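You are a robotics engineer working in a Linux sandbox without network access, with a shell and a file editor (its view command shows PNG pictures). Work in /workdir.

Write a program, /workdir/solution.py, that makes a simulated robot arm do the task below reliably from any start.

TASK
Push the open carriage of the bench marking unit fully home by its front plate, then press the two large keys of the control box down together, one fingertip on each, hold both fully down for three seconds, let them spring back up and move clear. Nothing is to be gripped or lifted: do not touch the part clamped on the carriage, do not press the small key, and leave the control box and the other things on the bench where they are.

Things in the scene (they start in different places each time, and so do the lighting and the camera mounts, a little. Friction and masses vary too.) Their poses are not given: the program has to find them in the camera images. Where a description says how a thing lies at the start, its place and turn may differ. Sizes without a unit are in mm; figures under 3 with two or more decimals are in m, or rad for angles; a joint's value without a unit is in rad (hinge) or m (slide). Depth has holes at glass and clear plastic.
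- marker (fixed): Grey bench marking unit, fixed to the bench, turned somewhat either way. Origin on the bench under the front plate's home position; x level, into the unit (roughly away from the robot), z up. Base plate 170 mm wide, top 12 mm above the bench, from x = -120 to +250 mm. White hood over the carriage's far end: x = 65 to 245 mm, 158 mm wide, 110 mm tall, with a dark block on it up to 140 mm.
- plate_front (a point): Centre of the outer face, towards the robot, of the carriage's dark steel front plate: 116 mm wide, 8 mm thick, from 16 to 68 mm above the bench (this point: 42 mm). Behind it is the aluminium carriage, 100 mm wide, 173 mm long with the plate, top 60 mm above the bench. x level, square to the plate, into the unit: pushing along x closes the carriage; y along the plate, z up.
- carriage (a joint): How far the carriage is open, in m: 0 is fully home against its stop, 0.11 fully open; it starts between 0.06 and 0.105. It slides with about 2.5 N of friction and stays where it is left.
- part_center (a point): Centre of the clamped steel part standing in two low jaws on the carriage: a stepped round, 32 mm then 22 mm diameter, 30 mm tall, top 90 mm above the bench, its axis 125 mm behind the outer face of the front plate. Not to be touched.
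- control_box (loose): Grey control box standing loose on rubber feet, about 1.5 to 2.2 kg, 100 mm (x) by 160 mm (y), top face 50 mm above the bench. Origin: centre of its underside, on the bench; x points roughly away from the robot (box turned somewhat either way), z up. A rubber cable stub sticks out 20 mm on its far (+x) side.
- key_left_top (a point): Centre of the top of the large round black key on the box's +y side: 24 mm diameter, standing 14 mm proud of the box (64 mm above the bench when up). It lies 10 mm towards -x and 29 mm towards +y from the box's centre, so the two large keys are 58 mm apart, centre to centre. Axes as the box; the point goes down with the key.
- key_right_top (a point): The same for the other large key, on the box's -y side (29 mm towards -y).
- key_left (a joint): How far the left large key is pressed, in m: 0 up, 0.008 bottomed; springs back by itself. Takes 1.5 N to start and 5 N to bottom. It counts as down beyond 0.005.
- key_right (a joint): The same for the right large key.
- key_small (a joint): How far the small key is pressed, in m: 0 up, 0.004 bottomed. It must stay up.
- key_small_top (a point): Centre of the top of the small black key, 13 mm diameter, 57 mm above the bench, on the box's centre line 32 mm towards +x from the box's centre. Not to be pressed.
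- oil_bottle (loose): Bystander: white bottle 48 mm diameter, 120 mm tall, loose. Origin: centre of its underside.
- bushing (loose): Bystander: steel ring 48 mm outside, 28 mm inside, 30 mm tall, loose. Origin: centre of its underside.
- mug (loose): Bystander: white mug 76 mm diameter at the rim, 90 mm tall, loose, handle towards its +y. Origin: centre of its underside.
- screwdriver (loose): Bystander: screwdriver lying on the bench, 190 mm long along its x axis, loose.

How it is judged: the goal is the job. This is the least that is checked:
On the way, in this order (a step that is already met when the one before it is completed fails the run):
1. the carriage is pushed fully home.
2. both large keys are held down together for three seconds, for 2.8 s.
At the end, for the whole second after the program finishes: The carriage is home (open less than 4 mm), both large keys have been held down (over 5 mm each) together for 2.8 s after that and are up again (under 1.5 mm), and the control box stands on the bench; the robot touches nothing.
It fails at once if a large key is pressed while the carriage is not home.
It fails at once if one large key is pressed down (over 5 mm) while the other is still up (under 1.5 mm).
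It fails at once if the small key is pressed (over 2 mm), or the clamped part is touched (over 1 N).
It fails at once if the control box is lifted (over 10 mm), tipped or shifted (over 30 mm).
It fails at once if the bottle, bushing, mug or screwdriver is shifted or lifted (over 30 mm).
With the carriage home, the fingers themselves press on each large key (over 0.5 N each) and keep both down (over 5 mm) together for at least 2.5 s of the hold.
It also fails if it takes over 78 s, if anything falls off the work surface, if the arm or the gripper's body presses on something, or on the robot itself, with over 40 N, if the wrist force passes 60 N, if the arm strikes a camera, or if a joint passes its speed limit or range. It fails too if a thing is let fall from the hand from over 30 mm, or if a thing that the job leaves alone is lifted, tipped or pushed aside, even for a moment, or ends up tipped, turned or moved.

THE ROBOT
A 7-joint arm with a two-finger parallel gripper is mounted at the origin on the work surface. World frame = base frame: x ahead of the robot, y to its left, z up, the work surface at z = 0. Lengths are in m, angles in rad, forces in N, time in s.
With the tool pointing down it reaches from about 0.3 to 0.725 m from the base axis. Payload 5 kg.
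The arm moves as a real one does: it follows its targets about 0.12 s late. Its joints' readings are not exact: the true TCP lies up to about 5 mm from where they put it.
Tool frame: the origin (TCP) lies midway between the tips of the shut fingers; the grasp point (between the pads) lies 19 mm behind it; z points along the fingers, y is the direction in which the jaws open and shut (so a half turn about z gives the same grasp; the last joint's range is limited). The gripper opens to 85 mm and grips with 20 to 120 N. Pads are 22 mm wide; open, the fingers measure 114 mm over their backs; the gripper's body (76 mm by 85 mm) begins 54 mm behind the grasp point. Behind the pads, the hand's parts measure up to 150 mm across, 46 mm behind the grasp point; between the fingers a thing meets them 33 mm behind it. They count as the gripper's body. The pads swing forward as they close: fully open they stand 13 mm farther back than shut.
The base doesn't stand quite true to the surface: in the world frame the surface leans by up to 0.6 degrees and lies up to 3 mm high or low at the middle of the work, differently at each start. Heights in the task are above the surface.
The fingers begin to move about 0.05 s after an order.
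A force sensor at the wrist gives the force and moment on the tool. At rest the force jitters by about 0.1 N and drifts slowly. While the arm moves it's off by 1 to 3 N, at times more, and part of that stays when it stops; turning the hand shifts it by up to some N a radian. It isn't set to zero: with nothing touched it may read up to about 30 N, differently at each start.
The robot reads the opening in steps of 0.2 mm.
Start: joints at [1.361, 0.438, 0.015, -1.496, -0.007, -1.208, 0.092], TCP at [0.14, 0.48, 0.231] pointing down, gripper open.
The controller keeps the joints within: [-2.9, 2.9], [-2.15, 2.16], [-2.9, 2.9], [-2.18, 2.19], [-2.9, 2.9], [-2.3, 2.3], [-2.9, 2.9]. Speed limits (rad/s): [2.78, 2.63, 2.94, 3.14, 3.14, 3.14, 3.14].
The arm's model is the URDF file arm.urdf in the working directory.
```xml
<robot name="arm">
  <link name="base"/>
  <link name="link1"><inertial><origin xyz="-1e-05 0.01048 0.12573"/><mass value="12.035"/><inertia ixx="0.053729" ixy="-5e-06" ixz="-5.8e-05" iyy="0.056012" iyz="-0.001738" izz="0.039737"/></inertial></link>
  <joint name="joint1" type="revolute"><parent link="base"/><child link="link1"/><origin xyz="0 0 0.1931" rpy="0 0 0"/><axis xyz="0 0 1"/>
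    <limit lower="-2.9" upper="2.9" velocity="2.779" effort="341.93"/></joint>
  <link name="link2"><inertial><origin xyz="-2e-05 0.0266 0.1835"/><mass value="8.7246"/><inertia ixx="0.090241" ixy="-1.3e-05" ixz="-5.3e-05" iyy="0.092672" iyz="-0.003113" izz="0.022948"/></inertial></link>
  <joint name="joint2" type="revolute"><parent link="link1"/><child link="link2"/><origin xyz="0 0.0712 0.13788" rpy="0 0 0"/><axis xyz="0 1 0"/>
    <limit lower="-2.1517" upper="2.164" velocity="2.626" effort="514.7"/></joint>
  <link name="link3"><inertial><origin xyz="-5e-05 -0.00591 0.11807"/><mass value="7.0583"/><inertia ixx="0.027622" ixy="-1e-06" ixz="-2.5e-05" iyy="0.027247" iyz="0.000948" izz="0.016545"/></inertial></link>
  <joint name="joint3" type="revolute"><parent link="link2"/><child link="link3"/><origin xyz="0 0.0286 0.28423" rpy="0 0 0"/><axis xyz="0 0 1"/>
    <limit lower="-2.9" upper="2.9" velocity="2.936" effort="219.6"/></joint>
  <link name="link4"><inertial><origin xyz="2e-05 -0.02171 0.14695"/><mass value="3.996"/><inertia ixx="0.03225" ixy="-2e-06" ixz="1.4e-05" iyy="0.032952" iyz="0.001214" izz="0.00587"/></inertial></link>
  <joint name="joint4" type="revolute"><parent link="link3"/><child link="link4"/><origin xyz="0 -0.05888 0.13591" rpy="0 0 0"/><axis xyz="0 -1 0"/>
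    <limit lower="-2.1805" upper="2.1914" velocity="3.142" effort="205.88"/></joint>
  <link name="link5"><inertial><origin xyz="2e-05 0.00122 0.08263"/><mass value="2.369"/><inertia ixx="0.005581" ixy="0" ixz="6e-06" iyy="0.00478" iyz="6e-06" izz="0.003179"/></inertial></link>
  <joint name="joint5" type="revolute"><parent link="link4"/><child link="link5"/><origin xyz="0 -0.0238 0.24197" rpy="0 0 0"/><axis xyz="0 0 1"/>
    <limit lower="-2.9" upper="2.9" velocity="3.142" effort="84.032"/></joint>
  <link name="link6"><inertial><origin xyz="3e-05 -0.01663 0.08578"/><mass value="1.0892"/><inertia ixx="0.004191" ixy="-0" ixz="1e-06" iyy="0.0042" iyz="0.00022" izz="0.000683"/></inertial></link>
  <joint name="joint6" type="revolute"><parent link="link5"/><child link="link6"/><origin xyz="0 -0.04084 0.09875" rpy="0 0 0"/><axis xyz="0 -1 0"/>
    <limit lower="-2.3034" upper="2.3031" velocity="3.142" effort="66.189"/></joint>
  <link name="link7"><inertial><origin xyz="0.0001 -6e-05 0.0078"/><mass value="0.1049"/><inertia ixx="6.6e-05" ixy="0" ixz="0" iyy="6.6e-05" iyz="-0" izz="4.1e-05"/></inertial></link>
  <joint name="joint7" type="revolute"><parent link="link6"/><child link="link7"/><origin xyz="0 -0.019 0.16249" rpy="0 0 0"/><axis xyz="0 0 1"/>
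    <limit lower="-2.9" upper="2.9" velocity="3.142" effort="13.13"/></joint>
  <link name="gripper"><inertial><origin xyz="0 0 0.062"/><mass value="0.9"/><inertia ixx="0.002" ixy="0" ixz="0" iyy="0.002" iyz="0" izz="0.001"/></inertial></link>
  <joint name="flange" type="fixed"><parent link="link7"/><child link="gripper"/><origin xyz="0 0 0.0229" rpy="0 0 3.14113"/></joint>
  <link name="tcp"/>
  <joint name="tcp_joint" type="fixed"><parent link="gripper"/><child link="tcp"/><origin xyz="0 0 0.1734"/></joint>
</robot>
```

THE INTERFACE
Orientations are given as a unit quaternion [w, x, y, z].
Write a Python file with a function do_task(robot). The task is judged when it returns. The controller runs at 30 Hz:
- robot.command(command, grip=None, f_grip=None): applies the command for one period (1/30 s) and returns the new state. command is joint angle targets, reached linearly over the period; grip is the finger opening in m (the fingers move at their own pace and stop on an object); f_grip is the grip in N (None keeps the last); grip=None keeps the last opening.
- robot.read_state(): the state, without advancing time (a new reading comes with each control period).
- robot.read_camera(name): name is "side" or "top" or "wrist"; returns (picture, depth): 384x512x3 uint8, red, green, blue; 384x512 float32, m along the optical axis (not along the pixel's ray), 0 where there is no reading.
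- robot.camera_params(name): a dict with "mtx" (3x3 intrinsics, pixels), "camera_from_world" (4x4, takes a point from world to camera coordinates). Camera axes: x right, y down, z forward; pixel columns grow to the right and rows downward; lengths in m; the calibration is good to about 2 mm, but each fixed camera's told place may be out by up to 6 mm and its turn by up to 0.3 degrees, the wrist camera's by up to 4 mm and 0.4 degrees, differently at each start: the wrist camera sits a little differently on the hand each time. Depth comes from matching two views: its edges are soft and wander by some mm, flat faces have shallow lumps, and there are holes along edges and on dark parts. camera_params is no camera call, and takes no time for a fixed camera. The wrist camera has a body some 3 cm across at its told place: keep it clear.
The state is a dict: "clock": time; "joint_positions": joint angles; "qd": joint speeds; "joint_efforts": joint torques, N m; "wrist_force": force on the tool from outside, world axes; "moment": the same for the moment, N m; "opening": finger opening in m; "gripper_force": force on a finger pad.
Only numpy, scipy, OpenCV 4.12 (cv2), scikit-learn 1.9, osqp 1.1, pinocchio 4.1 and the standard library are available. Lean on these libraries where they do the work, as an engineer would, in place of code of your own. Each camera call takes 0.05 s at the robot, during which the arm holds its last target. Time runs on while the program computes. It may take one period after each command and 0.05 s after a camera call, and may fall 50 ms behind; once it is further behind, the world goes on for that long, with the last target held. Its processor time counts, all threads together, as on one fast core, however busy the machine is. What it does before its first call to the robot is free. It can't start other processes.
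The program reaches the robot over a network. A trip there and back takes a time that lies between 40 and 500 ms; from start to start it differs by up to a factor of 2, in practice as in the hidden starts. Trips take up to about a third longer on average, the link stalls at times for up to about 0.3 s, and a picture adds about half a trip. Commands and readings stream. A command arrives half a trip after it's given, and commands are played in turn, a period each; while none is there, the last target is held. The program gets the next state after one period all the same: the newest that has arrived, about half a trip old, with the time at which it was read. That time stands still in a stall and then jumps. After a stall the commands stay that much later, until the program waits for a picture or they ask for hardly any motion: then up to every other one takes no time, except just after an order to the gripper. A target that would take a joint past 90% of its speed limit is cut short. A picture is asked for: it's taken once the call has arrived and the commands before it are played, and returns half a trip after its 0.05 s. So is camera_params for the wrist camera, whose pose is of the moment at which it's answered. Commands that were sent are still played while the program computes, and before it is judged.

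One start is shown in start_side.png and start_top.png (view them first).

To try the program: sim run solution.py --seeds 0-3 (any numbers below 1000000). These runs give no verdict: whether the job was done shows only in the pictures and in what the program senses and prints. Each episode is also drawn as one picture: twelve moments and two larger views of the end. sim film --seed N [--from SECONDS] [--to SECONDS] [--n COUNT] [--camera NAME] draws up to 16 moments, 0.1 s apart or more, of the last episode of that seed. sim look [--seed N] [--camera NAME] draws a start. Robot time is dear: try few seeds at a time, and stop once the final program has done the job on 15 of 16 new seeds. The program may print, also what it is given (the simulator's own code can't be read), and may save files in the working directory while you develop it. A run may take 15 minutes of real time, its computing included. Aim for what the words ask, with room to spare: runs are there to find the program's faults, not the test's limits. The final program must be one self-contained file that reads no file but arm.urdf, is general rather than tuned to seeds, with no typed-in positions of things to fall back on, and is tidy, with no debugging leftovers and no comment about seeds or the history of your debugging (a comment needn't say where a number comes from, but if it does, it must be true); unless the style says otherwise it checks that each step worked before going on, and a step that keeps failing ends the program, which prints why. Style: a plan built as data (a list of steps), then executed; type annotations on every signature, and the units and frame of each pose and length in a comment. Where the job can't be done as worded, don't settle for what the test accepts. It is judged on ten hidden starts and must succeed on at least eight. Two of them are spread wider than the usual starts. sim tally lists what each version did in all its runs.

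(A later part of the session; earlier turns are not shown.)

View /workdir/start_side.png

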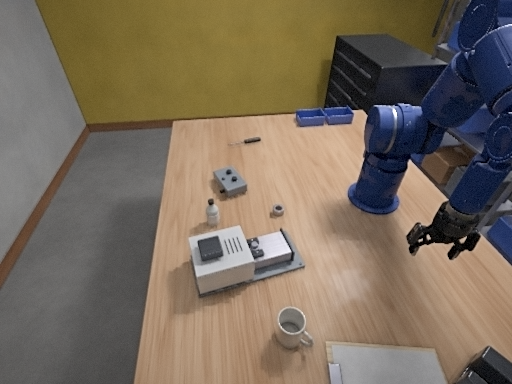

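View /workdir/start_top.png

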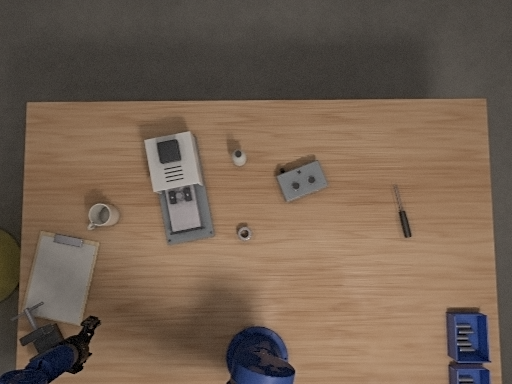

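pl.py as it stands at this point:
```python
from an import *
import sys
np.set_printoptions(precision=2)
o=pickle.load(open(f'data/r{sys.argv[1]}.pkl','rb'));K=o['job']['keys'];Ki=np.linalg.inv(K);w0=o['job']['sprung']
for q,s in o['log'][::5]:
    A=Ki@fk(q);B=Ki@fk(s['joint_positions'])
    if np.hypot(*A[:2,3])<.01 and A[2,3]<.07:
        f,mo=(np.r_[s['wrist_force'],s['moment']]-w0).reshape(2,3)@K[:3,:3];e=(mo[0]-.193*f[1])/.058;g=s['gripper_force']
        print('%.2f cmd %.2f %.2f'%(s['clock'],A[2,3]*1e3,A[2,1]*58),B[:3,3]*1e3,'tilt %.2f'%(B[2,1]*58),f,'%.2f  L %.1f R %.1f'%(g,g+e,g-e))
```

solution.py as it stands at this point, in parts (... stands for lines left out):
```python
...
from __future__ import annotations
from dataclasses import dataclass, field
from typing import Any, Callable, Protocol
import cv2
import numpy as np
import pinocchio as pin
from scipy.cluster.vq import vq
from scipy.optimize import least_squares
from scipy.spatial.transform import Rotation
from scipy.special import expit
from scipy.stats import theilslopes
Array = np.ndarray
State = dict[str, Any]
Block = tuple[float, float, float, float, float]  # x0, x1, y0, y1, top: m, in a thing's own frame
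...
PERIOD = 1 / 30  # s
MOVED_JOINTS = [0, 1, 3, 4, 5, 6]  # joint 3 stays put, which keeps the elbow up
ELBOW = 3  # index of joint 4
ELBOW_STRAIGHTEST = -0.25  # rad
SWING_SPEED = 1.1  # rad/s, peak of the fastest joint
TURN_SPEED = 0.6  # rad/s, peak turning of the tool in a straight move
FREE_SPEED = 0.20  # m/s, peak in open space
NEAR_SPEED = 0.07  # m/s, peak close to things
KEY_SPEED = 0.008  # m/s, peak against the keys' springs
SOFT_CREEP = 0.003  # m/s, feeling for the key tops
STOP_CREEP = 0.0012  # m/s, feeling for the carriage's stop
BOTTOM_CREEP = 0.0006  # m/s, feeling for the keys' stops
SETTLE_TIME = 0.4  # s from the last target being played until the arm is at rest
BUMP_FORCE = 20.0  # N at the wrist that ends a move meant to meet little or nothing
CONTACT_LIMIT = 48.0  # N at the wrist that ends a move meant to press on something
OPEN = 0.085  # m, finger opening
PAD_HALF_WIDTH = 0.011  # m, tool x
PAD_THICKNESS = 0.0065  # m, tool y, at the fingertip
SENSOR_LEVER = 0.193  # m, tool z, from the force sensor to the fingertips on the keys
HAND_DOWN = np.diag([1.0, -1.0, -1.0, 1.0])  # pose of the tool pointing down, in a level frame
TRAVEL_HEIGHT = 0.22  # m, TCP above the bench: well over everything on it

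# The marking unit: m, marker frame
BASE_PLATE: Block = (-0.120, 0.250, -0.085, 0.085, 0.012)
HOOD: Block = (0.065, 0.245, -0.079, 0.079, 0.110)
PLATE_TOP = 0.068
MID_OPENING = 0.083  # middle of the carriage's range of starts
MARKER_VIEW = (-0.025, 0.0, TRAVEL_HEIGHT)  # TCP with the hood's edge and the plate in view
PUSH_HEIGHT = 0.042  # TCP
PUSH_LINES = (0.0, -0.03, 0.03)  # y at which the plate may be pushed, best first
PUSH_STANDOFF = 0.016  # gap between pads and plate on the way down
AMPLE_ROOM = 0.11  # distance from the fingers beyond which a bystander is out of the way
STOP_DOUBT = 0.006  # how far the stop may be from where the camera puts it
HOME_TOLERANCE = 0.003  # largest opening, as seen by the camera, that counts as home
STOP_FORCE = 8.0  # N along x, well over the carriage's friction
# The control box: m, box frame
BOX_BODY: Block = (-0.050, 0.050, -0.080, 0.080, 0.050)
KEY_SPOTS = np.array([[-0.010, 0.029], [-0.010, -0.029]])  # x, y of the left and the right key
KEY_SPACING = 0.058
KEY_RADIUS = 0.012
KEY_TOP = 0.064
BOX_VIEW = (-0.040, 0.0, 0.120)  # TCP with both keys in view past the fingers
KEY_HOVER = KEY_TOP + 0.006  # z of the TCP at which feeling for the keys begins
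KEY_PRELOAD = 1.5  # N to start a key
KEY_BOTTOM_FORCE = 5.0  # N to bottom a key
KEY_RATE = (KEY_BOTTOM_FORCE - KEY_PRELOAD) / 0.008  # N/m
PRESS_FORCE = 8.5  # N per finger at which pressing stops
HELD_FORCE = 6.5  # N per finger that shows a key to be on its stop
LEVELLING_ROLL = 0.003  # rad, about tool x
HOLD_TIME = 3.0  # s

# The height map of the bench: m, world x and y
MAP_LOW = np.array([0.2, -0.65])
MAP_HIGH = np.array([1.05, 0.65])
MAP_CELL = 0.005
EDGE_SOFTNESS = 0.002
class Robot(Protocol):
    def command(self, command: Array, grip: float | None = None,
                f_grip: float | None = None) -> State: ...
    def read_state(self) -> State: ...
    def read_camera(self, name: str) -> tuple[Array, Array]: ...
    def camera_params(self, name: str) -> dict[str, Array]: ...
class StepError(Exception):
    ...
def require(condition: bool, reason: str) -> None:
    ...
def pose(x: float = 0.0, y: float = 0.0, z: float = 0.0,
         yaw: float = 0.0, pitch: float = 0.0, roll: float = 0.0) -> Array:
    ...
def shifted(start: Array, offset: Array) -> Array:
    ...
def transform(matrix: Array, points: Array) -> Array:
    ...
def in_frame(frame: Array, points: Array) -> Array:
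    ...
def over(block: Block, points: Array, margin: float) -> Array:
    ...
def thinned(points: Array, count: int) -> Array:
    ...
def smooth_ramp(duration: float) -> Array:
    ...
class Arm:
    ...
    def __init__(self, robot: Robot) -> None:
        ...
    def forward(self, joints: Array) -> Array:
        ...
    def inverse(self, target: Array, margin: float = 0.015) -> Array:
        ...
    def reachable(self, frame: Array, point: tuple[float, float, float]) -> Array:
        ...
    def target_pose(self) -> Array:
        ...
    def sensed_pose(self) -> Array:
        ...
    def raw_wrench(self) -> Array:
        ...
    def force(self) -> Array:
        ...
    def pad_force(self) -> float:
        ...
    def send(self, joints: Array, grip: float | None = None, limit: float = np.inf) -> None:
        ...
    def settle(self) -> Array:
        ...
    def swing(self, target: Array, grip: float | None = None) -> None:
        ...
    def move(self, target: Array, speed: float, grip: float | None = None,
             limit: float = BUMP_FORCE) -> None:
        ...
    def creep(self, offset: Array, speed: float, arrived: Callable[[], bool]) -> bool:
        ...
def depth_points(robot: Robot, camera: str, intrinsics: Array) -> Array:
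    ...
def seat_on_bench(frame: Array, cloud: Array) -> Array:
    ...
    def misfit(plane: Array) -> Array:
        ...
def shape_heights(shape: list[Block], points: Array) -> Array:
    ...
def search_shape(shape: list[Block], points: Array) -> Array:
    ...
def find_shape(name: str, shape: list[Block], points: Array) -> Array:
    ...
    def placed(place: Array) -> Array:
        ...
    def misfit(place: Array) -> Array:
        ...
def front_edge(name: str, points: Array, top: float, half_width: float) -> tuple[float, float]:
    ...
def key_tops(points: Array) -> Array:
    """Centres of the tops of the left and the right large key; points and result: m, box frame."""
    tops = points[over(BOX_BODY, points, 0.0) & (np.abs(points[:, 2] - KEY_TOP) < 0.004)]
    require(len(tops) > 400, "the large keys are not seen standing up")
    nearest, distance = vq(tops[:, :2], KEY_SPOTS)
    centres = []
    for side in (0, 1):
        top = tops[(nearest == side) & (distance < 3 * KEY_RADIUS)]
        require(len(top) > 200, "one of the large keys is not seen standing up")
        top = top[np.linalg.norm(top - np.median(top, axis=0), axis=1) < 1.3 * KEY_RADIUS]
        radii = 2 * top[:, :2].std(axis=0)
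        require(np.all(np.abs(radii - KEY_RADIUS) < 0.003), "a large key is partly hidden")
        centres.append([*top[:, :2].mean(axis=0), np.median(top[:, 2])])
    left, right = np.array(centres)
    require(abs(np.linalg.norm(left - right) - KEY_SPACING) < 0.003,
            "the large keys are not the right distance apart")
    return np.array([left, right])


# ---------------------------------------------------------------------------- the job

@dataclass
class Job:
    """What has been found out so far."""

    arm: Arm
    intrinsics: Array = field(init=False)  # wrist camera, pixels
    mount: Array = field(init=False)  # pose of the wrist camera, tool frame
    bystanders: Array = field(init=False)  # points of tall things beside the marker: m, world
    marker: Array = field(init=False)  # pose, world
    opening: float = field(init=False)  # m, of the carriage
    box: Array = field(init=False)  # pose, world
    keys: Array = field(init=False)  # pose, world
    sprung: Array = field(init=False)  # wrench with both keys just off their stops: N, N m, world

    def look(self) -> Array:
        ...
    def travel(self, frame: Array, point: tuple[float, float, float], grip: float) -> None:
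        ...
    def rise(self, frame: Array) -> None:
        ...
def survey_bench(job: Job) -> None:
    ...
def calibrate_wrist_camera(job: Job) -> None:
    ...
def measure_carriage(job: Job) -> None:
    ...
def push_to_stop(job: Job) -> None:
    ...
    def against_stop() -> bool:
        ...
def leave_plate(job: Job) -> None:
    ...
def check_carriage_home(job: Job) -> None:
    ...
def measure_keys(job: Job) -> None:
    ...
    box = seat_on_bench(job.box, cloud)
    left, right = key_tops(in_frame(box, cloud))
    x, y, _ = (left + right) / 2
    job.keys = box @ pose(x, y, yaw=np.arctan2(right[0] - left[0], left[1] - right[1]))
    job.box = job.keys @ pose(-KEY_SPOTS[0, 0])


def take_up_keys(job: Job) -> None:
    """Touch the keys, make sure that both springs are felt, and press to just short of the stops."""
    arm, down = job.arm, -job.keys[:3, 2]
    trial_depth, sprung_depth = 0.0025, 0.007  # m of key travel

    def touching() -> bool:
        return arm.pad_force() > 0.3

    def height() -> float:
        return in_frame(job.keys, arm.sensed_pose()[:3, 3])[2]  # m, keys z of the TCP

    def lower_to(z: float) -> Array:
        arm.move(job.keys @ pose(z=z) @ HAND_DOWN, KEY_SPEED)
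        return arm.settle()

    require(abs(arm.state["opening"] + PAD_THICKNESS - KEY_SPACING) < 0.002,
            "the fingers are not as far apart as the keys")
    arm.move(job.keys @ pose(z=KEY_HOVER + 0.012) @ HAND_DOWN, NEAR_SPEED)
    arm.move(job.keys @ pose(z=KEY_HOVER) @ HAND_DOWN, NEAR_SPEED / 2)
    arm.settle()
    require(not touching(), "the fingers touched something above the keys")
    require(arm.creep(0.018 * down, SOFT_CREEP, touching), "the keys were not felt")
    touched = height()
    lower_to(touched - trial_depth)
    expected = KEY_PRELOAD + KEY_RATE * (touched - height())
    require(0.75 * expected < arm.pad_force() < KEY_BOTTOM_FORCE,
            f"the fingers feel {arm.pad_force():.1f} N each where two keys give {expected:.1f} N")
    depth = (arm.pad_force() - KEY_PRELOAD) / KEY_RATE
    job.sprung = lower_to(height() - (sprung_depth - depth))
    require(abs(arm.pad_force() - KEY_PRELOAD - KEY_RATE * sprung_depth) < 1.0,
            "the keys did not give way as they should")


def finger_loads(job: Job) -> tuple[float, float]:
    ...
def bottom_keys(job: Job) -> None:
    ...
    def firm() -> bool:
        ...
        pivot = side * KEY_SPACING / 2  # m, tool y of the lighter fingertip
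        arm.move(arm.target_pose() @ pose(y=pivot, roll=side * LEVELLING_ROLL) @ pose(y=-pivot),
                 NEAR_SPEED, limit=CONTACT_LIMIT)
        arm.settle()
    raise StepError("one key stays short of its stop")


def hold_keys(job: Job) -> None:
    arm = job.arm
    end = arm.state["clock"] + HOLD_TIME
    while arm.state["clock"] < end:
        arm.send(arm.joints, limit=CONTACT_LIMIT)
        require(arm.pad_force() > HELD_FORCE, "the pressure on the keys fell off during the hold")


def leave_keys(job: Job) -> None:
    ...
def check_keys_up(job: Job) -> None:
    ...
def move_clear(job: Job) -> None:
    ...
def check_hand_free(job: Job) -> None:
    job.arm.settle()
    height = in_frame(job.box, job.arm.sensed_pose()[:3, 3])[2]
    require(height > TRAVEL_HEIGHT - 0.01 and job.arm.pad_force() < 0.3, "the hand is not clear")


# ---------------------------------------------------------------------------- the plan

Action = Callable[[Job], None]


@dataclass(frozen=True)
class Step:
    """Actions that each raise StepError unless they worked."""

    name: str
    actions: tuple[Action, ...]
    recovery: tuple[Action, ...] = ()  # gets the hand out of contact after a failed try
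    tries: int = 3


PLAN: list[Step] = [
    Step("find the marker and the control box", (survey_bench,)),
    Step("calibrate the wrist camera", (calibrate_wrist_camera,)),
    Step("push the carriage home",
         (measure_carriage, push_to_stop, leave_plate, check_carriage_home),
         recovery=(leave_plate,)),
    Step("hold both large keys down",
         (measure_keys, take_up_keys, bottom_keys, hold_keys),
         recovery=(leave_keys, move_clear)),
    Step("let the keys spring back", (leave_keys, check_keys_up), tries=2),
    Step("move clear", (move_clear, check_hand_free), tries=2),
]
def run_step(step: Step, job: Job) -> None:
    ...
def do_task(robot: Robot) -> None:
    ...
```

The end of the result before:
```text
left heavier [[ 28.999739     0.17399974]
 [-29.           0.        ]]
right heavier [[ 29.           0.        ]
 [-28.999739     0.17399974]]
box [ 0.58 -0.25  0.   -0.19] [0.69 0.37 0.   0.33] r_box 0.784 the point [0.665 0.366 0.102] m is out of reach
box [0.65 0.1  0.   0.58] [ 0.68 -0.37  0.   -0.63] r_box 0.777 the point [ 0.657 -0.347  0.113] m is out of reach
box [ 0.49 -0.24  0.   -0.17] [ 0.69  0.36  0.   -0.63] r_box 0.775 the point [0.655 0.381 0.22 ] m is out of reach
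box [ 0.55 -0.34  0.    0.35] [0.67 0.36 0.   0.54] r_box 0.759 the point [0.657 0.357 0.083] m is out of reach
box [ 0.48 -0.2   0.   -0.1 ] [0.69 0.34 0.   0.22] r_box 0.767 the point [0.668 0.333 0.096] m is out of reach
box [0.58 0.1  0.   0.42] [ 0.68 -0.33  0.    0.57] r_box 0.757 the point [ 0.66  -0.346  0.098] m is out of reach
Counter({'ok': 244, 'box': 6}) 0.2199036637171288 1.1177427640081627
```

```bash
cd /workdir; cat > forcetail.py <<'E'


_reach = Arm.reachable
def reach_lean(self, frame, point):
    if point[2] == PUSH_HEIGHT: return frame @ pose(*point, pitch=np.radians(8)) @ HAND_DOWN
    return _reach(self, frame, point)
Arm.reachable = reach_lean
_n = [0, 0]
def push_short(job):
    _n[0] += 1
    if _n[0] == 1:   # believe in a home position 20 mm too near, so that the stop is not felt
        job.marker = job.marker @ pose(-0.02); job.opening -= 0.02
    push_to_stop(job)
def take_fail(job):
    _n[1] += 1
    take_up_keys(job)
    require(_n[1] > 1, "forced")
PLAN[2] = Step(PLAN[2].name, (measure_carriage, push_short, leave_plate, check_carriage_home), PLAN[2].recovery)
E
cat solution.py forcetail.py > dev_a.py
(cat solution.py; sed -e '/^PLAN\[2\]/d' -e '/^Arm.reachable/d' forcetail.py; echo 'PLAN[3] = Step(PLAN[3].name, (measure_keys, take_fail, bottom_keys, hold_keys), PLAN[3].recovery)') > dev_b.py
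sim run dev_a.py --seeds 9; sim run dev_b.py --seeds 12; sim film --seed 9 --from 6 --to 14 --n 8 --camera side
```

```text
seed 9: ran (64.49 s, 1.45 s of it while the program computed)
  peaks (forces smoothed over 0.04 s; joint_speed as a share of its limit): {'wrist_N': 20.84, 'joint_speed': 0.4}
  printed:
      0.0 s: find the marker and the control box
      1.5 s: calibrate the wrist camera
      1.7 s: push the carriage home
      the carriage is open 100.5 mm
      try 1 of 3 failed: the carriage's stop was not felt
     25.0 s: push the carriage home
      the carriage is open 11.5 mm
      the stop was met with 10 N, -0.6 mm from where the camera put it
      the carriage is open -1.3 mm
     39.8 s: hold both large keys down
      the keys bear 11.7 N (left) and 8.8 N (right)
     57.8 s: let the keys spring back
      the keys are within 0.1 mm of up and 0.8 mm of where they were
     61.6 s: move clear
     63.1 s: done
seed 9 drawn, picture: /workdir/pics/film_12_9.png
1 run
seed 12: ran (63.63 s, 1.62 s of it while the program computed)
  peaks (forces smoothed over 0.04 s; joint_speed as a share of its limit): {'wrist_N': 45.38, 'joint_speed': 0.41}
  printed:
      0.0 s: find the marker and the control box
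      1.4 s: calibrate the wrist camera
      1.7 s: push the carriage home
      the carriage is open 101.7 mm
      the stop was met with 9 N, -1.3 mm from where the camera put it
      the carriage is open -0.6 mm
     21.0 s: hold both large keys down
      try 1 of 3 failed: forced
     37.2 s: hold both large keys down
      the keys bear 4.0 N (left) and 14.3 N (right)
      the keys bear 17.7 N (left) and 26.9 N (right)
     57.0 s: let the keys spring back
      the keys are within 0.0 mm of up and 0.4 mm of where they were
     60.7 s: move clear
     62.2 s: done
seed 12 drawn, picture: /workdir/pics/film_13_12.png
1 run
picture: /workdir/pics/part_0_9.png
```

```bash
cd /workdir; python3 - <<'E'
s=open('solution.py').read()
def rep(a,b):
    global s
    assert s.count(a)==1,a
    s=s.replace(a,b)
i=s.index("def take_up_keys");j=s.index("def hold_keys")
s=s[:i]+'''def tip_height(job: Job) -> float:
    """Sensed height of the TCP (m, keys frame)."""
    return in_frame(job.keys, job.arm.sensed_pose()[:3, 3])[2]


def stroke_to(job: Job, z: float, roll: float = 0.0) -> None:
    """Move the TCP along the keys' axis to `z` (m) with `roll` (rad), both in the keys frame."""
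    job.arm.move(job.keys @ pose(z=z, roll=roll) @ HAND_DOWN, KEY_SPEED, limit=CONTACT_LIMIT)


def key_depth(job: Job) -> float:
    """How far the keys are down (m) by the force of their springs, while off their stops."""
    return (job.arm.pad_force() - KEY_PRELOAD) / KEY_RATE


def touch_keys(job: Job) -> None:
    """Feel for the keys and make sure, before either counts as down, that both springs push back."""
    arm = job.arm

    def touching() -> bool:
        return arm.pad_force() > TOUCH_FORCE

    require(abs(arm.state["opening"] + PAD_THICKNESS - KEY_SPACING) < 0.002,
            "the fingers are not as far apart as the keys")
    arm.move(job.keys @ pose(z=KEY_HOVER + 0.012) @ HAND_DOWN, NEAR_SPEED)
    arm.move(job.keys @ pose(z=KEY_HOVER) @ HAND_DOWN, NEAR_SPEED / 2)
    arm.settle()
    require(not touching(), "the fingers touched something above the keys")
    require(arm.creep(-3 * KEY_DOUBT * job.keys[:3, 2], KEY_CREEP, touching),
            "the keys were not felt")
    touched = tip_height(job)
    stroke_to(job, touched - TRIAL_DEPTH)
    arm.settle()
    expected = KEY_PRELOAD + KEY_RATE * (touched - tip_height(job))
    require(0.7 * expected < arm.pad_force() < 1.5 * expected,
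            f"the fingers feel {arm.pad_force():.1f} N each where two keys give {expected:.1f} N")


def finger_loads(job: Job, sprung: Array) -> Array:
    """Come to rest and return the forces (N) on the left and the right key.

    `sprung` is the wrench (N and N m, world axes) with both keys off their stops, where they push
    alike. Any moment gained since, beyond that of sideways friction, is the fingers' difference.
    """
    force, moment = (job.arm.settle() - sprung).reshape(2, 3) @ job.keys[:3, :3]
    excess = (moment[0] - SENSOR_LEVER * force[1]) / KEY_SPACING
    return job.arm.pad_force() + np.array([excess, -excess])


def bottom_keys(job: Job) -> None:
    """Press both keys onto their stops, whose height follows from the springs' force.

    The joints stick and then jump when crept against a hard stop, so each attempt is one smooth
    stroke with a run-up, and a finger that falls short is aimed a little lower the next time.
    """
    stroke_to(job, tip_height(job) + key_depth(job) - RUN_UP_DEPTH)
    sprung = job.arm.settle()
    require(abs(key_depth(job) - RUN_UP_DEPTH) < 0.0012, "the keys did not give way as they should")
    run_up = tip_height(job)  # m, keys z
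    aims = np.full(2, run_up + key_depth(job) - KEY_TRAVEL - OVERTRAVEL)  # m, keys z: left, right
    for _ in range(6):
        roll = (aims[0] - aims[1]) / KEY_SPACING
        stroke_to(job, aims.mean(), roll)
        loads = finger_loads(job, sprung)
        print(f"  the keys bear {loads[0]:.1f} N (left) and {loads[1]:.1f} N (right)")
        if loads.min() > HELD_FORCE:
            return
        aims[loads <= HELD_FORCE] -= AIM_STEP
        stroke_to(job, run_up, roll)
    raise StepError("a key stays short of its stop")


'''+s[j:]
rep('''    sprung: Array = field(init=False)  # wrench with both keys just off their stops: N, N m, world
''','')
rep("(measure_keys, take_up_keys, bottom_keys","(measure_keys, touch_keys, bottom_keys")
rep("SOFT_CREEP = 0.003","KEY_CREEP = 0.003")
rep("BOTTOM_CREEP = 0.0006  # m/s, feeling for the keys' stops\n","")
i=s.index("KEY_HOVER =");j=s.index("HOLD_TIME =")
s=s[:i]+'''KEY_DOUBT = 0.006  # how far the key tops may be, in z, from where the camera puts them
KEY_HOVER = KEY_TOP + KEY_DOUBT  # z of the TCP at which feeling for the keys begins
KEY_TRAVEL = 0.008
TRIAL_DEPTH = 0.0025  # key travel at which both springs are checked
RUN_UP_DEPTH = 0.006  # key travel from which the stroke onto the stops begins
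OVERTRAVEL = 0.0004  # aimed past the stops; the give in the arm turns it into force
AIM_STEP = 0.00025  # added to it for a finger that fell short
KEY_PRELOAD = 1.5  # N to start a key
KEY_BOTTOM_FORCE = 5.0  # N to bottom a key
KEY_RATE = (KEY_BOTTOM_FORCE - KEY_PRELOAD) / KEY_TRAVEL  # N/m
TOUCH_FORCE = 0.3  # N per finger that counts as a touch
HELD_FORCE = 6.5  # N per finger that shows a key to be on its stop
'''+s[j:]
rep("job.arm.pad_force() < 0.3,","job.arm.pad_force() < TOUCH_FORCE,\n           ")
rep("require(arm.pad_force() > HELD_FORCE, \"the pressure on the keys fell off during the hold\")","require(arm.pad_force() > 0.9 * held, \"the pressure on the keys fell off during the hold\")")
rep('''    end = arm.state["clock"] + HOLD_TIME
''','''    held, end = arm.pad_force(), arm.state["clock"] + HOLD_TIME
''')
open('solution.py','w').write(s)
E
sed -i 's/require(arm.pad_force() > 0.9 \* held,/require(arm.pad_force() > HELD_FORCE,/; s/held, end = arm.pad_force(), arm.state/end = arm.state/' solution.py
cat solution.py devtail.py > dev.py; sim run dev.py --seeds 12; sim run dev.py --seeds 3;  python3 pl.py 2 | tail -62 | head -45
```

View /workdir/pics/part_0_9.png

```text
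seed 12: ran (45.65 s, 2.19 s of it while the program computed)
  peaks (forces smoothed over 0.04 s; joint_speed as a share of its limit): {'wrist_N': 24.42, 'joint_speed': 0.4}
  printed:
      0.0 s: find the marker and the control box
      2.1 s: calibrate the wrist camera
      2.3 s: push the carriage home
      the carriage is open 101.6 mm
      the stop was met with 9 N, -1.2 mm from where the camera put it
      the carriage is open -0.1 mm
     21.8 s: hold both large keys down
      the keys bear 6.6 N (left) and 17.5 N (right)
       DEV key down by 8.1
       DEV key down by 8.15
     39.3 s: let the keys spring back
      the keys are within 0.0 mm of up and 0.8 mm of where they were
     42.8 s: move clear
     44.3 s: done
    saved 2
seed 12 drawn, picture: /workdir/pics/film_14_12.png
1 run
seed 3: ran (48.62 s, 1.27 s of it while the program computed)
  peaks (forces smoothed over 0.04 s; joint_speed as a share of its limit): {'wrist_N': 41.58, 'joint_speed': 0.4}
  printed:
      0.0 s: find the marker and the control box
      1.2 s: calibrate the wrist camera
      1.6 s: push the carriage home
      the carriage is open 85.0 mm
      the stop was met with 6 N, +0.4 mm from where the camera put it
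      the carriage is open -1.1 mm
     22.3 s: hold both large keys down
      the keys bear 6.0 N (left) and 19.7 N (right)
      the keys bear 15.1 N (left) and 26.4 N (right)
       DEV key down by 8.32
       DEV key down by 8.48
     41.7 s: let the keys spring back
      the keys are within 0.2 mm of up and 1.3 mm of where they were
     45.5 s: move clear
     47.1 s: done
    saved 3
seed 3 drawn, picture: /workdir/pics/film_15_3.png
1 run
Traceback (most recent call last):
  File "/workdir/pl.py", line 4, in <module>
    o=pickle.load(open(f'data/r{sys.argv[1]}.pkl','rb'));K=o['job']['keys'];Ki=np.linalg.inv(K);w0=o['job']['sprung']
                                                                                                   ~~~~~~~~^^^^^^^^^^
KeyError: 'sprung'
```

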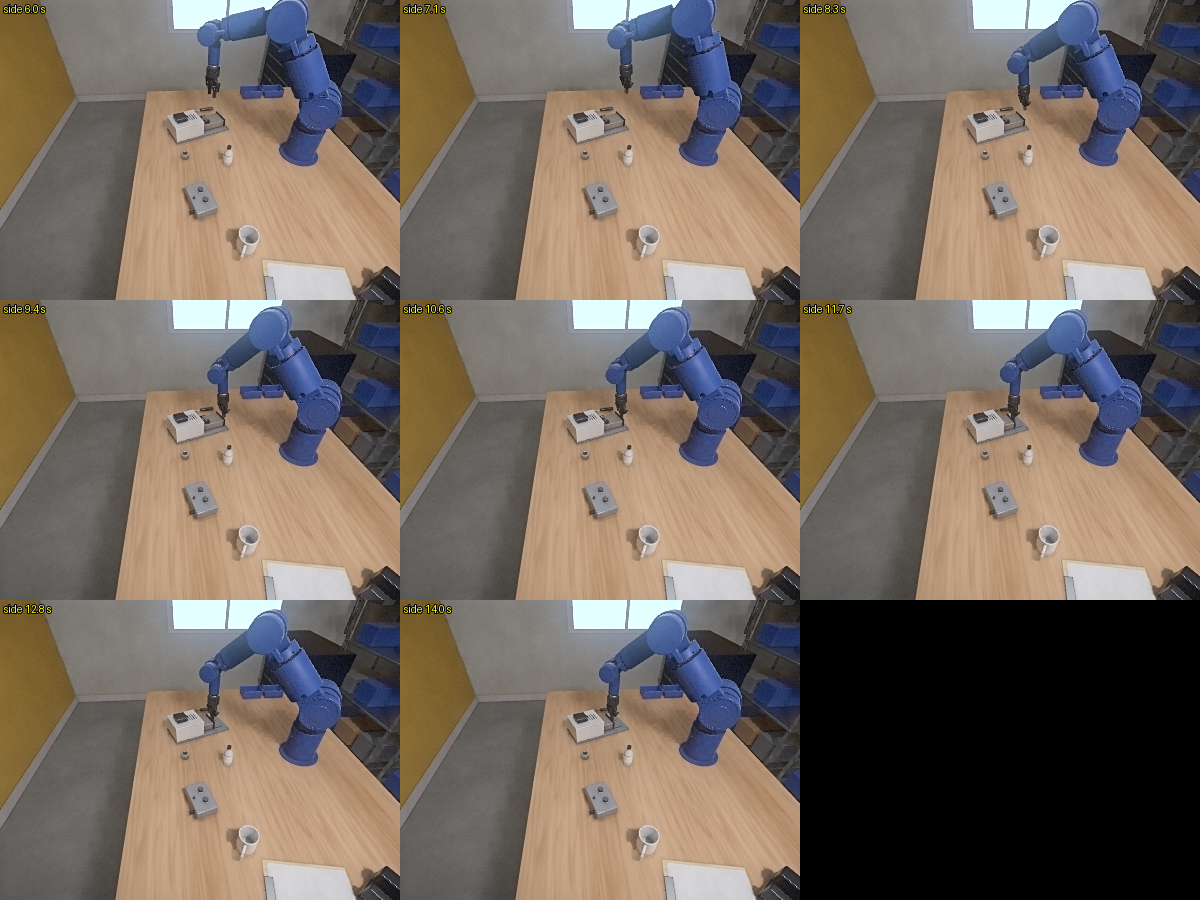

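```bash
cd /workdir; sed -i "s/w0=o\['job'\]\['sprung'\]/w0=[np.r_[s['wrist_force'],s['moment']] for q,s in o['log'] if 3.9<s['gripper_force']<4.4][10]/; s/\[::5\]/[::3]/; s/A\[2,3\]<.07/s['gripper_force']>3/" pl.py; python3 pl.py 3 | head -62; echo; python3 pl.py 2 | head -32
```

```text
34.92 cmd 53.06 -0.00 [-0.14  0.24 54.71] tilt 0.00 [ 0.08  0.95 -1.51] 3.31  L 2.8 R 3.8
34.98 cmd 52.84 -0.00 [-0.12  0.25 54.27] tilt 0.00 [ 0.34  0.73 -1.26] 3.51  L 3.3 R 3.7
35.12 cmd 52.80 -0.00 [-0.16  0.28 53.47] tilt 0.00 [-0.11  0.31 -0.3 ] 3.84  L 3.9 R 3.8
35.39 cmd 52.80 -0.00 [-0.17  0.29 52.88] tilt -0.00 [0.02 0.14 0.15] 4.09  L 3.6 R 4.6
35.49 cmd 52.80 -0.00 [-0.15  0.28 52.88] tilt -0.00 [-0.19 -0.15  0.23] 4.09  L 4.7 R 3.4
35.59 cmd 52.80 -0.00 [-0.15  0.26 52.88] tilt 0.00 [0. 0. 0.] 4.09  L 4.1 R 4.1
35.71 cmd 52.80 -0.00 [-0.16  0.34 52.88] tilt -0.01 [-0.16  0.05  0.1 ] 4.09  L 4.1 R 4.1
35.81 cmd 52.70 -0.00 [-0.15  0.31 52.89] tilt -0.00 [0.01 0.12 0.01] 4.09  L 3.7 R 4.5
35.89 cmd 52.22 -0.00 [-0.17  0.29 52.88] tilt -0.00 [-0.03 -0.03  0.1 ] 4.09  L 4.1 R 4.1
36.00 cmd 51.47 -0.00 [-0.15  0.26 52.9 ] tilt 0.00 [-0.06  0.2   0.16] 4.09  L 3.5 R 4.7
36.11 cmd 50.77 -0.00 [-0.2   0.27 52.85] tilt 0.00 [ 0.04  0.02 -0.05] 4.09  L 4.1 R 4.1
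36.20 cmd 50.43 -0.00 [-0.14  0.33 52.59] tilt -0.01 [-1.99 -1.12  0.56] 4.23  L 2.8 R 5.6
36.48 cmd 50.40 -0.00 [-0.15  0.28 51.02] tilt 0.00 [-1.47 -0.58 17.61] 12.77  L 5.7 R 19.9
36.58 cmd 50.40 -0.00 [-0.17  0.3  51.01] tilt -0.00 [-1.76 -0.76 17.78] 12.82  L 5.7 R 19.9
36.67 cmd 50.40 -0.00 [-0.15  0.27 51.  ] tilt 0.00 [-1.89 -0.9  17.73] 12.83  L 6.1 R 19.6
36.76 cmd 50.40 -0.00 [-0.15  0.28 51.02] tilt 0.00 [-1.82 -0.88 17.71] 12.84  L 5.9 R 19.7
36.87 cmd 50.40 -0.00 [-0.14  0.28 51.01] tilt -0.00 [-1.9  -0.83 17.73] 12.84  L 5.7 R 20.0
36.95 cmd 50.49 -0.00 [-0.18  0.29 51.01] tilt 0.00 [-1.76 -0.79 17.55] 12.84  L 5.7 R 20.0
36.95 cmd 50.92 -0.00 [-0.18  0.29 51.01] tilt 0.00 [-1.76 -0.79 17.55] 12.84  L 5.7 R 20.0
37.17 cmd 51.64 -0.00 [-0.18  0.32 51.  ] tilt -0.00 [-1.8  -0.72 17.72] 12.84  L 5.4 R 20.2
37.26 cmd 52.36 -0.00 [-0.16  0.31 51.  ] tilt -0.00 [-1.65 -0.78 17.65] 12.84  L 5.7 R 20.0
37.38 cmd 52.80 -0.00 [-0.18  0.28 51.  ] tilt -0.00 [-1.73 -0.83 17.72] 12.84  L 5.8 R 19.9
37.45 cmd 52.88 -0.00 [-0.16  0.29 51.01] tilt -0.00 [-1.62 -0.84 17.84] 12.84  L 5.8 R 19.9
37.58 cmd 52.80 0.01 [-0.17  0.27 51.  ] tilt 0.00 [-1.72 -0.86 17.73] 12.84  L 5.8 R 19.9
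37.67 cmd 52.40 0.05 [-0.16  0.25 51.  ] tilt 0.00 [-1.73 -0.82 17.6 ] 12.84  L 5.7 R 20.0
37.77 cmd 51.71 0.11 [-0.18  0.3  51.  ] tilt -0.00 [-1.69 -0.89 17.55] 12.84  L 6.1 R 19.6
37.86 cmd 50.96 0.18 [-0.12  0.33 51.05] tilt -0.00 [-1.77 -0.99 17.61] 12.84  L 6.2 R 19.5
37.97 cmd 50.45 0.23 [-0.17  0.27 50.99] tilt 0.00 [-1.82 -0.87 17.76] 12.84  L 6.0 R 19.6
38.06 cmd 50.28 0.25 [-0.15  0.32 51.04] tilt -0.00 [-1.89 -0.8  17.64] 12.84  L 5.7 R 20.0
38.33 cmd 50.28 0.25 [-0.16  0.28 50.9 ] tilt 0.01 [-1.45 -0.31 26.49] 17.37  L 11.4 R 23.4
38.42 cmd 50.28 0.25 [-0.21  0.25 50.78] tilt 0.01 [-1.05  0.46 33.3 ] 20.69  L 14.3 R 27.1
38.51 cmd 50.28 0.25 [-0.21  0.31 50.77] tilt 0.01 [-1.04  0.15 33.31] 20.72  L 15.4 R 26.0
38.61 cmd 50.28 0.25 [-0.21  0.27 50.77] tilt 0.01 [-1.12  0.17 33.29] 20.72  L 15.3 R 26.1
39.05 cmd 50.28 0.25 [-0.16  0.25 50.8 ] tilt 0.01 [-1.06  0.19 33.37] 20.72  L 15.4 R 26.1
39.16 cmd 50.28 0.25 [-0.17  0.26 50.81] tilt 0.01 [-1.16  0.3  33.3 ] 20.72  L 15.1 R 26.4
39.22 cmd 50.28 0.25 [-0.19  0.25 50.79] tilt 0.01 [-0.95  0.28 33.23] 20.72  L 14.9 R 26.5
39.35 cmd 50.28 0.25 [-0.19  0.24 50.79] tilt 0.01 [-0.99  0.13 33.29] 20.72  L 15.3 R 26.1
39.46 cmd 50.28 0.25 [-0.19  0.27 50.79] tilt 0.01 [-1.09  0.25 33.3 ] 20.72  L 15.1 R 26.4
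39.56 cmd 50.28 0.25 [-0.18  0.31 50.81] tilt 0.01 [-1.24  0.18 33.42] 20.72  L 15.4 R 26.1
39.66 cmd 50.28 0.25 [-0.21  0.31 50.8 ] tilt 0.01 [-1.13  0.31 33.36] 20.72  L 14.9 R 26.6
39.73 cmd 50.28 0.25 [-0.15  0.25 50.82] tilt 0.01 [-1.16  0.27 33.48] 20.71  L 15.0 R 26.5
39.85 cmd 50.28 0.25 [-0.17  0.24 50.78] tilt 0.01 [-1.2   0.29 33.44] 20.72  L 15.0 R 26.5
39.96 cmd 50.28 0.25 [-0.16  0.29 50.79] tilt 0.01 [-1.17  0.19 33.51] 20.72  L 15.0 R 26.4
40.03 cmd 50.28 0.25 [-0.17  0.25 50.81] tilt 0.01 [-1.1   0.23 33.68] 20.72  L 15.0 R 26.4
40.15 cmd 50.28 0.25 [-0.15  0.24 50.78] tilt 0.01 [-1.15  0.22 33.4 ] 20.72  L 15.3 R 26.2
40.23 cmd 50.28 0.25 [-0.2   0.3  50.79] tilt 0.01 [-1.18  0.3  33.41] 20.72  L 14.9 R 26.5
40.36 cmd 50.28 0.25 [-0.15  0.2  50.79] tilt 0.02 [-1.27  0.23 33.42] 20.72  L 15.2 R 26.3
40.45 cmd 50.28 0.25 [-0.18  0.24 50.8 ] tilt 0.01 [-1.08  0.25 33.44] 20.72  L 15.0 R 26.5
40.56 cmd 50.28 0.25 [-0.19  0.25 50.8 ] tilt 0.01 [-1.12  0.14 33.43] 20.72  L 15.4 R 26.0
40.66 cmd 50.28 0.25 [-0.18  0.3  50.77] tilt 0.01 [-0.92  0.21 33.5 ] 20.72  L 15.1 R 26.3
40.75 cmd 50.28 0.25 [-0.2   0.24 50.78] tilt 0.02 [-1.14  0.17 33.47] 20.72  L 15.2 R 26.2
40.83 cmd 50.28 0.25 [-0.17  0.24 50.81] tilt 0.01 [-1.08  0.26 33.4 ] 20.72  L 14.9 R 26.5
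40.96 cmd 50.28 0.25 [-0.18  0.27 50.79] tilt 0.01 [-1.21  0.31 33.44] 20.72  L 15.0 R 26.4
41.04 cmd 50.28 0.25 [-0.16  0.21 50.79] tilt 0.01 [-1.09  0.12 33.46] 20.72  L 15.4 R 26.1
41.10 cmd 50.28 0.25 [-0.2   0.29 50.81] tilt 0.01 [-1.04  0.17 33.46] 20.72  L 15.4 R 26.0
41.24 cmd 50.28 0.25 [-0.15  0.26 50.81] tilt 0.01 [-1.16  0.25 33.54] 20.72  L 15.1 R 26.3
41.35 cmd 50.28 0.25 [-0.16  0.24 50.77] tilt 0.01 [-1.11  0.25 33.55] 20.72  L 15.1 R 26.3
41.45 cmd 50.28 0.25 [-0.17  0.24 50.8 ] tilt 0.01 [-1.09  0.23 33.56] 20.71  L 15.2 R 26.3
41.56 cmd 50.28 0.25 [-0.21  0.28 50.76] tilt 0.01 [-1.13  0.26 33.55] 20.72  L 14.9 R 26.6
41.64 cmd 50.28 0.25 [-0.17  0.26 50.79] tilt 0.01 [-1.16  0.27 33.47] 20.72  L 15.0 R 26.4
41.76 cmd 50.28 0.25 [-0.16  0.28 50.82] tilt 0.01 [-1.28  0.17 33.47] 20.72  L 15.3 R 26.2
41.85 cmd 50.47 0.25 [-0.18  0.23 50.81] tilt 0.01 [-1.07  0.2  33.5 ] 20.72  L 15.1 R 26.3

34.31 cmd 53.45 -0.00 [-0.31  0.19 55.06] tilt -0.02 [ 5.67 -1.11 -1.44] 3.19  L 3.5 R 2.9
34.42 cmd 53.07 -0.00 [-0.21  0.2  54.21] tilt -0.02 [-1.38 -0.14 -1.24] 3.56  L 5.7 R 1.4
34.51 cmd 52.92 -0.00 [-0.25  0.12 53.62] tilt -0.01 [-0.49 -0.01 -0.47] 3.80  L 5.4 R 2.2
34.72 cmd 52.91 -0.00 [-0.23  0.17 53.02] tilt -0.02 [-0.08 -0.04 -0.23] 4.05  L 4.6 R 3.6
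34.83 cmd 52.91 -0.00 [-0.2   0.17 53.02] tilt -0.02 [-0.13 -0.03 -0.22] 4.06  L 4.3 R 3.8
34.91 cmd 52.91 -0.00 [-0.23  0.15 53.03] tilt -0.02 [-0.12  0.06  0.02] 4.06  L 3.9 R 4.2
35.02 cmd 52.91 -0.00 [-0.2   0.16 53.  ] tilt -0.02 [-0.25 -0.01 -0.05] 4.06  L 4.1 R 4.0
35.12 cmd 52.91 -0.00 [-0.22  0.14 53.02] tilt -0.02 [-0.26 -0.05 -0.21] 4.06  L 4.4 R 3.7
35.23 cmd 52.82 -0.00 [-0.22  0.18 53.03] tilt -0.02 [-0.26 -0.16 -0.1 ] 4.06  L 4.8 R 3.4
35.33 cmd 52.40 -0.00 [-0.19  0.16 53.02] tilt -0.02 [ 0.1  -0.23 -0.31] 4.06  L 4.9 R 3.3
35.42 cmd 51.69 -0.00 [-0.2   0.16 53.03] tilt -0.02 [-0.08  0.07 -0.14] 4.06  L 3.9 R 4.2
35.52 cmd 50.99 -0.00 [-0.21  0.19 53.03] tilt -0.03 [-0.13 -0.17 -0.18] 4.06  L 4.8 R 3.4
35.62 cmd 50.57 -0.00 [-0.24  0.2  52.25] tilt -0.03 [-0.11 -1.18  0.54] 4.43  L 4.9 R 3.9
35.71 cmd 50.48 -0.00 [-0.24  0.18 51.37] tilt -0.03 [ 0.29 -0.76  3.67] 5.81  L 6.0 R 5.7
35.92 cmd 50.48 -0.00 [-0.23  0.14 51.09] tilt -0.02 [-0.53 -1.75 16.11] 12.03  L 7.2 R 16.9
36.02 cmd 50.48 -0.00 [-0.25  0.15 51.1 ] tilt -0.02 [-0.47 -1.68 16.17] 12.04  L 6.7 R 17.4
36.12 cmd 50.48 -0.00 [-0.23  0.19 51.14] tilt -0.02 [-0.5  -1.73 16.14] 12.04  L 6.8 R 17.3
36.22 cmd 50.48 -0.00 [-0.22  0.16 51.11] tilt -0.02 [-0.66 -1.76 16.09] 12.04  L 7.0 R 17.1
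36.70 cmd 50.48 -0.00 [-0.28  0.18 51.1 ] tilt -0.02 [-0.6  -1.61 16.29] 12.04  L 6.4 R 17.6
36.79 cmd 50.48 -0.00 [-0.28  0.18 51.11] tilt -0.02 [-0.59 -1.82 16.18] 12.04  L 6.9 R 17.1
36.88 cmd 50.48 -0.00 [-0.23  0.17 51.15] tilt -0.02 [-0.55 -1.77 16.38] 12.04  L 6.9 R 17.2
37.00 cmd 50.48 -0.00 [-0.24  0.2  51.13] tilt -0.02 [-0.54 -1.72 16.23] 12.04  L 6.8 R 17.3
37.10 cmd 50.48 -0.00 [-0.23  0.19 51.12] tilt -0.02 [-0.63 -1.74 16.36] 12.04  L 6.9 R 17.2
37.20 cmd 50.48 -0.00 [-0.23  0.17 51.13] tilt -0.02 [-0.56 -1.67 16.26] 12.04  L 6.7 R 17.4
37.30 cmd 50.48 -0.00 [-0.26  0.17 51.1 ] tilt -0.02 [-0.66 -1.68 16.16] 12.04  L 6.7 R 17.4
37.40 cmd 50.48 -0.00 [-0.24  0.2  51.14] tilt -0.03 [-0.54 -1.64 16.33] 12.04  L 6.5 R 17.6
37.50 cmd 50.48 -0.00 [-0.26  0.18 51.1 ] tilt -0.02 [-0.55 -1.59 16.17] 12.04  L 6.4 R 17.7
37.60 cmd 50.48 -0.00 [-0.23  0.18 51.1 ] tilt -0.02 [-0.56 -1.73 16.24] 12.04  L 7.0 R 17.1
37.70 cmd 50.48 -0.00 [-0.23  0.16 51.12] tilt -0.02 [-0.59 -1.78 16.45] 12.04  L 7.1 R 17.0
37.79 cmd 50.48 -0.00 [-0.24  0.18 51.1 ] tilt -0.02 [-0.5  -1.75 16.26] 12.04  L 6.9 R 17.2
37.90 cmd 50.48 -0.00 [-0.25  0.2  51.13] tilt -0.02 [-0.54 -1.61 16.35] 12.04  L 6.4 R 17.6
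38.00 cmd 50.48 -0.00 [-0.23  0.16 51.1 ] tilt -0.02 [-0.57 -1.73 16.27] 12.04  L 6.9 R 17.2
```

```bash
cd /workdir; python3 - <<'E'
s=open('solution.py').read()
def rep(a,b):
    global s
    assert s.count(a)==1,a
    s=s.replace(a,b)
i=s.index("def bottom_keys");j=s.index("def hold_keys")
s=s[:i]+'''def bottom_keys(job: Job) -> None:
    """Press both keys onto their stops, whose height follows from the springs' force.

    The joints stick and then jump when nudged against a hard stop, so the stops are met in one
    smooth stroke. If a key falls short, the hand eases well back and aims each finger anew.
    """
    start = tip_height(job)  # m, keys z
    run_up = start + key_depth(job) - RUN_UP_DEPTH  # m, keys z
    trim = np.zeros(2)  # m, keys z, of the left and the right fingertip
    roll = 0.0  # rad, about keys x
    for _ in range(3):
        stroke_to(job, run_up, roll)
        sprung = job.arm.settle()
        require(abs(key_depth(job) - RUN_UP_DEPTH) < 0.0012,
                "the keys did not give way as they should")
        stops = tip_height(job) + key_depth(job) - KEY_TRAVEL  # m, keys z
        stroke_to(job, stops - OVERTRAVEL + trim.mean(), roll)
        loads = finger_loads(job, sprung)
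        print(f"  the keys bear {loads[0]:.1f} N (left) and {loads[1]:.1f} N (right)")
        if loads.min() > HELD_FORCE:
            return
        trim += (loads - AIMED_FORCE) / FINGER_STIFFNESS
        roll = (trim[0] - trim[1]) / KEY_SPACING
        stroke_to(job, start, roll)
        job.arm.settle()
    raise StepError("a key stays short of its stop")


'''+s[j:]
rep("AIM_STEP = 0.00025  # added to it for a finger that fell short\n","")
rep("HELD_FORCE = 6.5  # N","AIMED_FORCE = 12.0  # N per finger on the stops\nHELD_FORCE = 5.5  # N")
rep("SENSOR_LEVER =","FINGER_STIFFNESS = 30e3  # N/m, tool z, of a fingertip on a key's stop\nSENSOR_LEVER =")
open('solution.py','w').write(s)
E
cat solution.py devtail.py > dev.py
cat >> dev.py <<'E'
def tilt(job): job.keys = job.keys @ pose(z=.06, roll=np.radians(0.6)) @ pose(z=-.06)
PLAN[3] = Step(PLAN[3].name, (measure_keys, tilt) + PLAN[3].actions[1:], PLAN[3].recovery)
E
sim run dev.py --seeds 3; python3 pl.py 4 | awk 'NR%2' | head -50
```

```text
seed 3: ran (51.79 s, 1.01 s of it while the program computed)
  peaks (forces smoothed over 0.04 s; joint_speed as a share of its limit): {'wrist_N': 39.9, 'joint_speed': 0.4}
  printed:
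      0.0 s: find the marker and the control box
      1.2 s: calibrate the wrist camera
      1.6 s: push the carriage home
      the carriage is open 85.0 mm
      the stop was met with 8 N, +0.4 mm from where the camera put it
      the carriage is open -1.3 mm
     22.5 s: hold both large keys down
      the keys bear 4.2 N (left) and 24.6 N (right)
      the keys bear 15.0 N (left) and 24.0 N (right)
       DEV key down by 8.1
       DEV key down by 8.49
     45.0 s: let the keys spring back
      the keys are within 0.2 mm of up and 0.4 mm of where they were
     48.8 s: move clear
     50.3 s: done
    saved 4
seed 3 drawn, picture: /workdir/pics/film_16_3.png
1 run
34.96 cmd 53.62 -0.00 [ 0.19 -0.14 55.5 ] tilt -0.01 [ 5.89  3.69 -1.36] 3.10  L 0.8 R 5.4
35.14 cmd 53.14 -0.00 [ 0.2  -0.11 54.21] tilt -0.00 [ 5.5   2.91 -0.12] 3.65  L 2.2 R 5.1
35.56 cmd 53.13 -0.00 [ 0.21 -0.13 53.12] tilt -0.01 [5.35 2.57 0.88] 4.12  L 2.6 R 5.6
35.76 cmd 53.13 -0.00 [ 0.16 -0.11 53.11] tilt -0.01 [5.36 2.6  0.86] 4.12  L 2.5 R 5.8
35.94 cmd 52.94 -0.00 [ 0.19 -0.16 53.14] tilt -0.00 [5.44 2.54 1.17] 4.12  L 2.6 R 5.6
36.15 cmd 51.67 -0.00 [ 0.21 -0.09 53.13] tilt -0.01 [5.26 2.61 0.79] 4.12  L 2.4 R 5.8
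36.34 cmd 50.74 -0.00 [ 0.2  -0.1  52.79] tilt -0.01 [3.65 1.66 1.44] 4.27  L 1.6 R 7.0
36.73 cmd 50.71 -0.00 [ 0.22 -0.13 51.49] tilt -0.01 [ 3.03  1.67 21.28] 14.41  L 2.6 R 26.2
36.92 cmd 50.71 -0.00 [ 0.18 -0.18 51.45] tilt -0.00 [ 2.91  1.65 21.27] 14.42  L 2.4 R 26.4
36.95 cmd 50.71 -0.00 [ 0.23 -0.18 51.47] tilt -0.00 [ 3.08  1.66 21.24] 14.42  L 2.5 R 26.3
37.29 cmd 50.77 0.01 [ 0.2  -0.16 51.47] tilt -0.00 [ 3.19  1.58 21.45] 14.42  L 2.7 R 26.2
37.52 cmd 51.27 0.06 [ 0.2  -0.21 51.45] tilt 0.00 [ 3.17  1.69 21.39] 14.42  L 2.4 R 26.4
37.72 cmd 52.34 0.16 [ 0.22 -0.14 51.48] tilt -0.00 [ 3.14  1.54 21.48] 14.42  L 2.8 R 26.0
37.92 cmd 53.82 0.31 [ 0.25 -0.26 51.44] tilt 0.02 [-0.07  4.65 20.54] 14.03  L 1.8 R 26.2
38.12 cmd 55.37 0.47 [ 0.41 -0.34 51.51] tilt 0.04 [-2.77  8.29 18.3 ] 13.12  L 1.7 R 24.6
38.33 cmd 56.61 0.59 [ 0.47 -0.63 51.57] tilt 0.11 [ 0.05 17.93 13.13] 10.49  L 3.5 R 17.5
38.51 cmd 57.30 0.66 [ 0.75 -1.82 51.98] tilt 0.33 [ 6.49 11.59  1.71] 4.61  L 4.4 R 4.8
38.72 cmd 57.46 0.68 [ 0.77 -2.41 52.4 ] tilt 0.47 [ 6.93 12.2   1.18] 4.43  L 2.7 R 6.2
39.09 cmd 57.46 0.68 [ 0.81 -2.65 52.6 ] tilt 0.52 [ 6.97 11.63  1.05] 4.35  L 2.6 R 6.1
39.25 cmd 57.46 0.68 [ 0.81 -2.65 52.6 ] tilt 0.52 [ 6.96 11.8   1.12] 4.35  L 2.1 R 6.6
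39.49 cmd 57.32 0.68 [ 0.79 -2.64 52.59] tilt 0.52 [ 7.02 11.66  0.99] 4.35  L 2.5 R 6.2
39.68 cmd 56.41 0.68 [ 0.82 -2.67 52.61] tilt 0.52 [ 6.94 11.7   1.32] 4.35  L 2.3 R 6.4
39.88 cmd 54.91 0.68 [ 0.8  -2.69 52.57] tilt 0.53 [ 6.99 11.66  1.07] 4.35  L 2.5 R 6.2
40.09 cmd 53.62 0.68 [ 0.8  -2.66 52.59] tilt 0.52 [ 7.02 11.66  1.17] 4.35  L 2.3 R 6.4
40.25 cmd 53.14 0.68 [ 0.82 -2.67 52.6 ] tilt 0.52 [ 6.97 11.58  1.04] 4.35  L 2.5 R 6.2
40.65 cmd 53.13 0.68 [ 0.82 -2.7  52.6 ] tilt 0.53 [ 6.92 11.72  1.17] 4.35  L 2.2 R 6.5
40.82 cmd 53.13 0.68 [ 0.79 -2.67 52.59] tilt 0.52 [ 7.01 11.56  1.07] 4.35  L 3.0 R 5.7
41.03 cmd 52.92 0.68 [ 0.82 -2.65 52.6 ] tilt 0.52 [ 6.94 11.73  1.22] 4.35  L 2.2 R 6.5
41.24 cmd 51.59 0.68 [ 0.82 -2.67 52.6 ] tilt 0.52 [ 6.99 11.67  1.17] 4.35  L 2.3 R 6.4
41.44 cmd 50.80 0.68 [ 0.64 -3.18 51.56] tilt 0.62 [10.45 11.4   4.91] 6.44  L 4.4 R 8.5
41.81 cmd 50.80 0.68 [ 0.76 -3.18 51.19] tilt 0.63 [ 2.33  9.04 31.14] 19.50  L 13.4 R 25.6
42.02 cmd 50.80 0.68 [ 0.72 -3.19 51.13] tilt 0.63 [ 2.36  9.06 31.28] 19.50  L 13.3 R 25.7
42.48 cmd 50.80 0.68 [ 0.73 -3.17 51.15] tilt 0.63 [ 2.26  8.97 31.27] 19.50  L 13.4 R 25.6
42.67 cmd 50.80 0.68 [ 0.76 -3.2  51.16] tilt 0.63 [ 2.33  9.06 31.43] 19.50  L 13.3 R 25.7
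42.86 cmd 50.80 0.68 [ 0.73 -3.22 51.13] tilt 0.63 [ 2.35  9.17 31.11] 19.50  L 12.8 R 26.2
43.08 cmd 50.80 0.68 [ 0.79 -3.18 51.18] tilt 0.63 [ 2.41  9.13 31.2 ] 19.50  L 12.9 R 26.1
43.27 cmd 50.80 0.68 [ 0.78 -3.21 51.18] tilt 0.63 [ 2.34  9.04 31.3 ] 19.50  L 13.1 R 25.9
43.48 cmd 50.80 0.68 [ 0.75 -3.18 51.15] tilt 0.63 [ 2.34  9.08 31.27] 19.50  L 13.1 R 25.9
43.67 cmd 50.80 0.68 [ 0.75 -3.19 51.16] tilt 0.63 [ 2.34  8.93 31.29] 19.50  L 13.6 R 25.3
43.88 cmd 50.80 0.68 [ 0.75 -3.19 51.15] tilt 0.63 [ 2.32  8.95 31.28] 19.50  L 13.5 R 25.5
44.08 cmd 50.80 0.68 [ 0.78 -3.16 51.18] tilt 0.63 [ 2.28  8.9  31.19] 19.50  L 13.8 R 25.2
44.27 cmd 50.80 0.68 [ 0.75 -3.18 51.13] tilt 0.63 [ 2.44  9.1  31.18] 19.50  L 12.9 R 26.1
44.48 cmd 50.80 0.68 [ 0.78 -3.17 51.17] tilt 0.63 [ 2.29  9.02 31.3 ] 19.50  L 13.3 R 25.7
44.67 cmd 50.80 0.68 [ 0.76 -3.19 51.19] tilt 0.63 [ 2.34  9.15 31.19] 19.50  L 12.8 R 26.2
44.88 cmd 50.80 0.68 [ 0.73 -3.17 51.12] tilt 0.63 [ 2.13  8.98 31.26] 19.50  L 13.4 R 25.6
45.08 cmd 50.80 0.68 [ 0.78 -3.22 51.17] tilt 0.63 [ 2.35  8.96 31.22] 19.50  L 13.5 R 25.5
45.27 cmd 51.75 0.68 [ 0.77 -3.16 51.17] tilt 0.63 [ 2.29  9.   31.07] 19.50  L 13.4 R 25.6
45.47 cmd 55.46 0.68 [ 0.77 -3.16 51.16] tilt 0.63 [ 2.18  8.98 31.18] 19.50  L 13.5 R 25.5
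45.64 cmd 61.59 0.68 [ 0.74 -3.12 51.16] tilt 0.63 [ 2.15  9.06 31.06] 19.50  L 13.2 R 25.8
45.88 cmd 68.28 0.68 [ 0.61 -3.33 52.06] tilt 0.68 [10.47 10.06  1.49] 4.56  L 3.2 R 5.9
```

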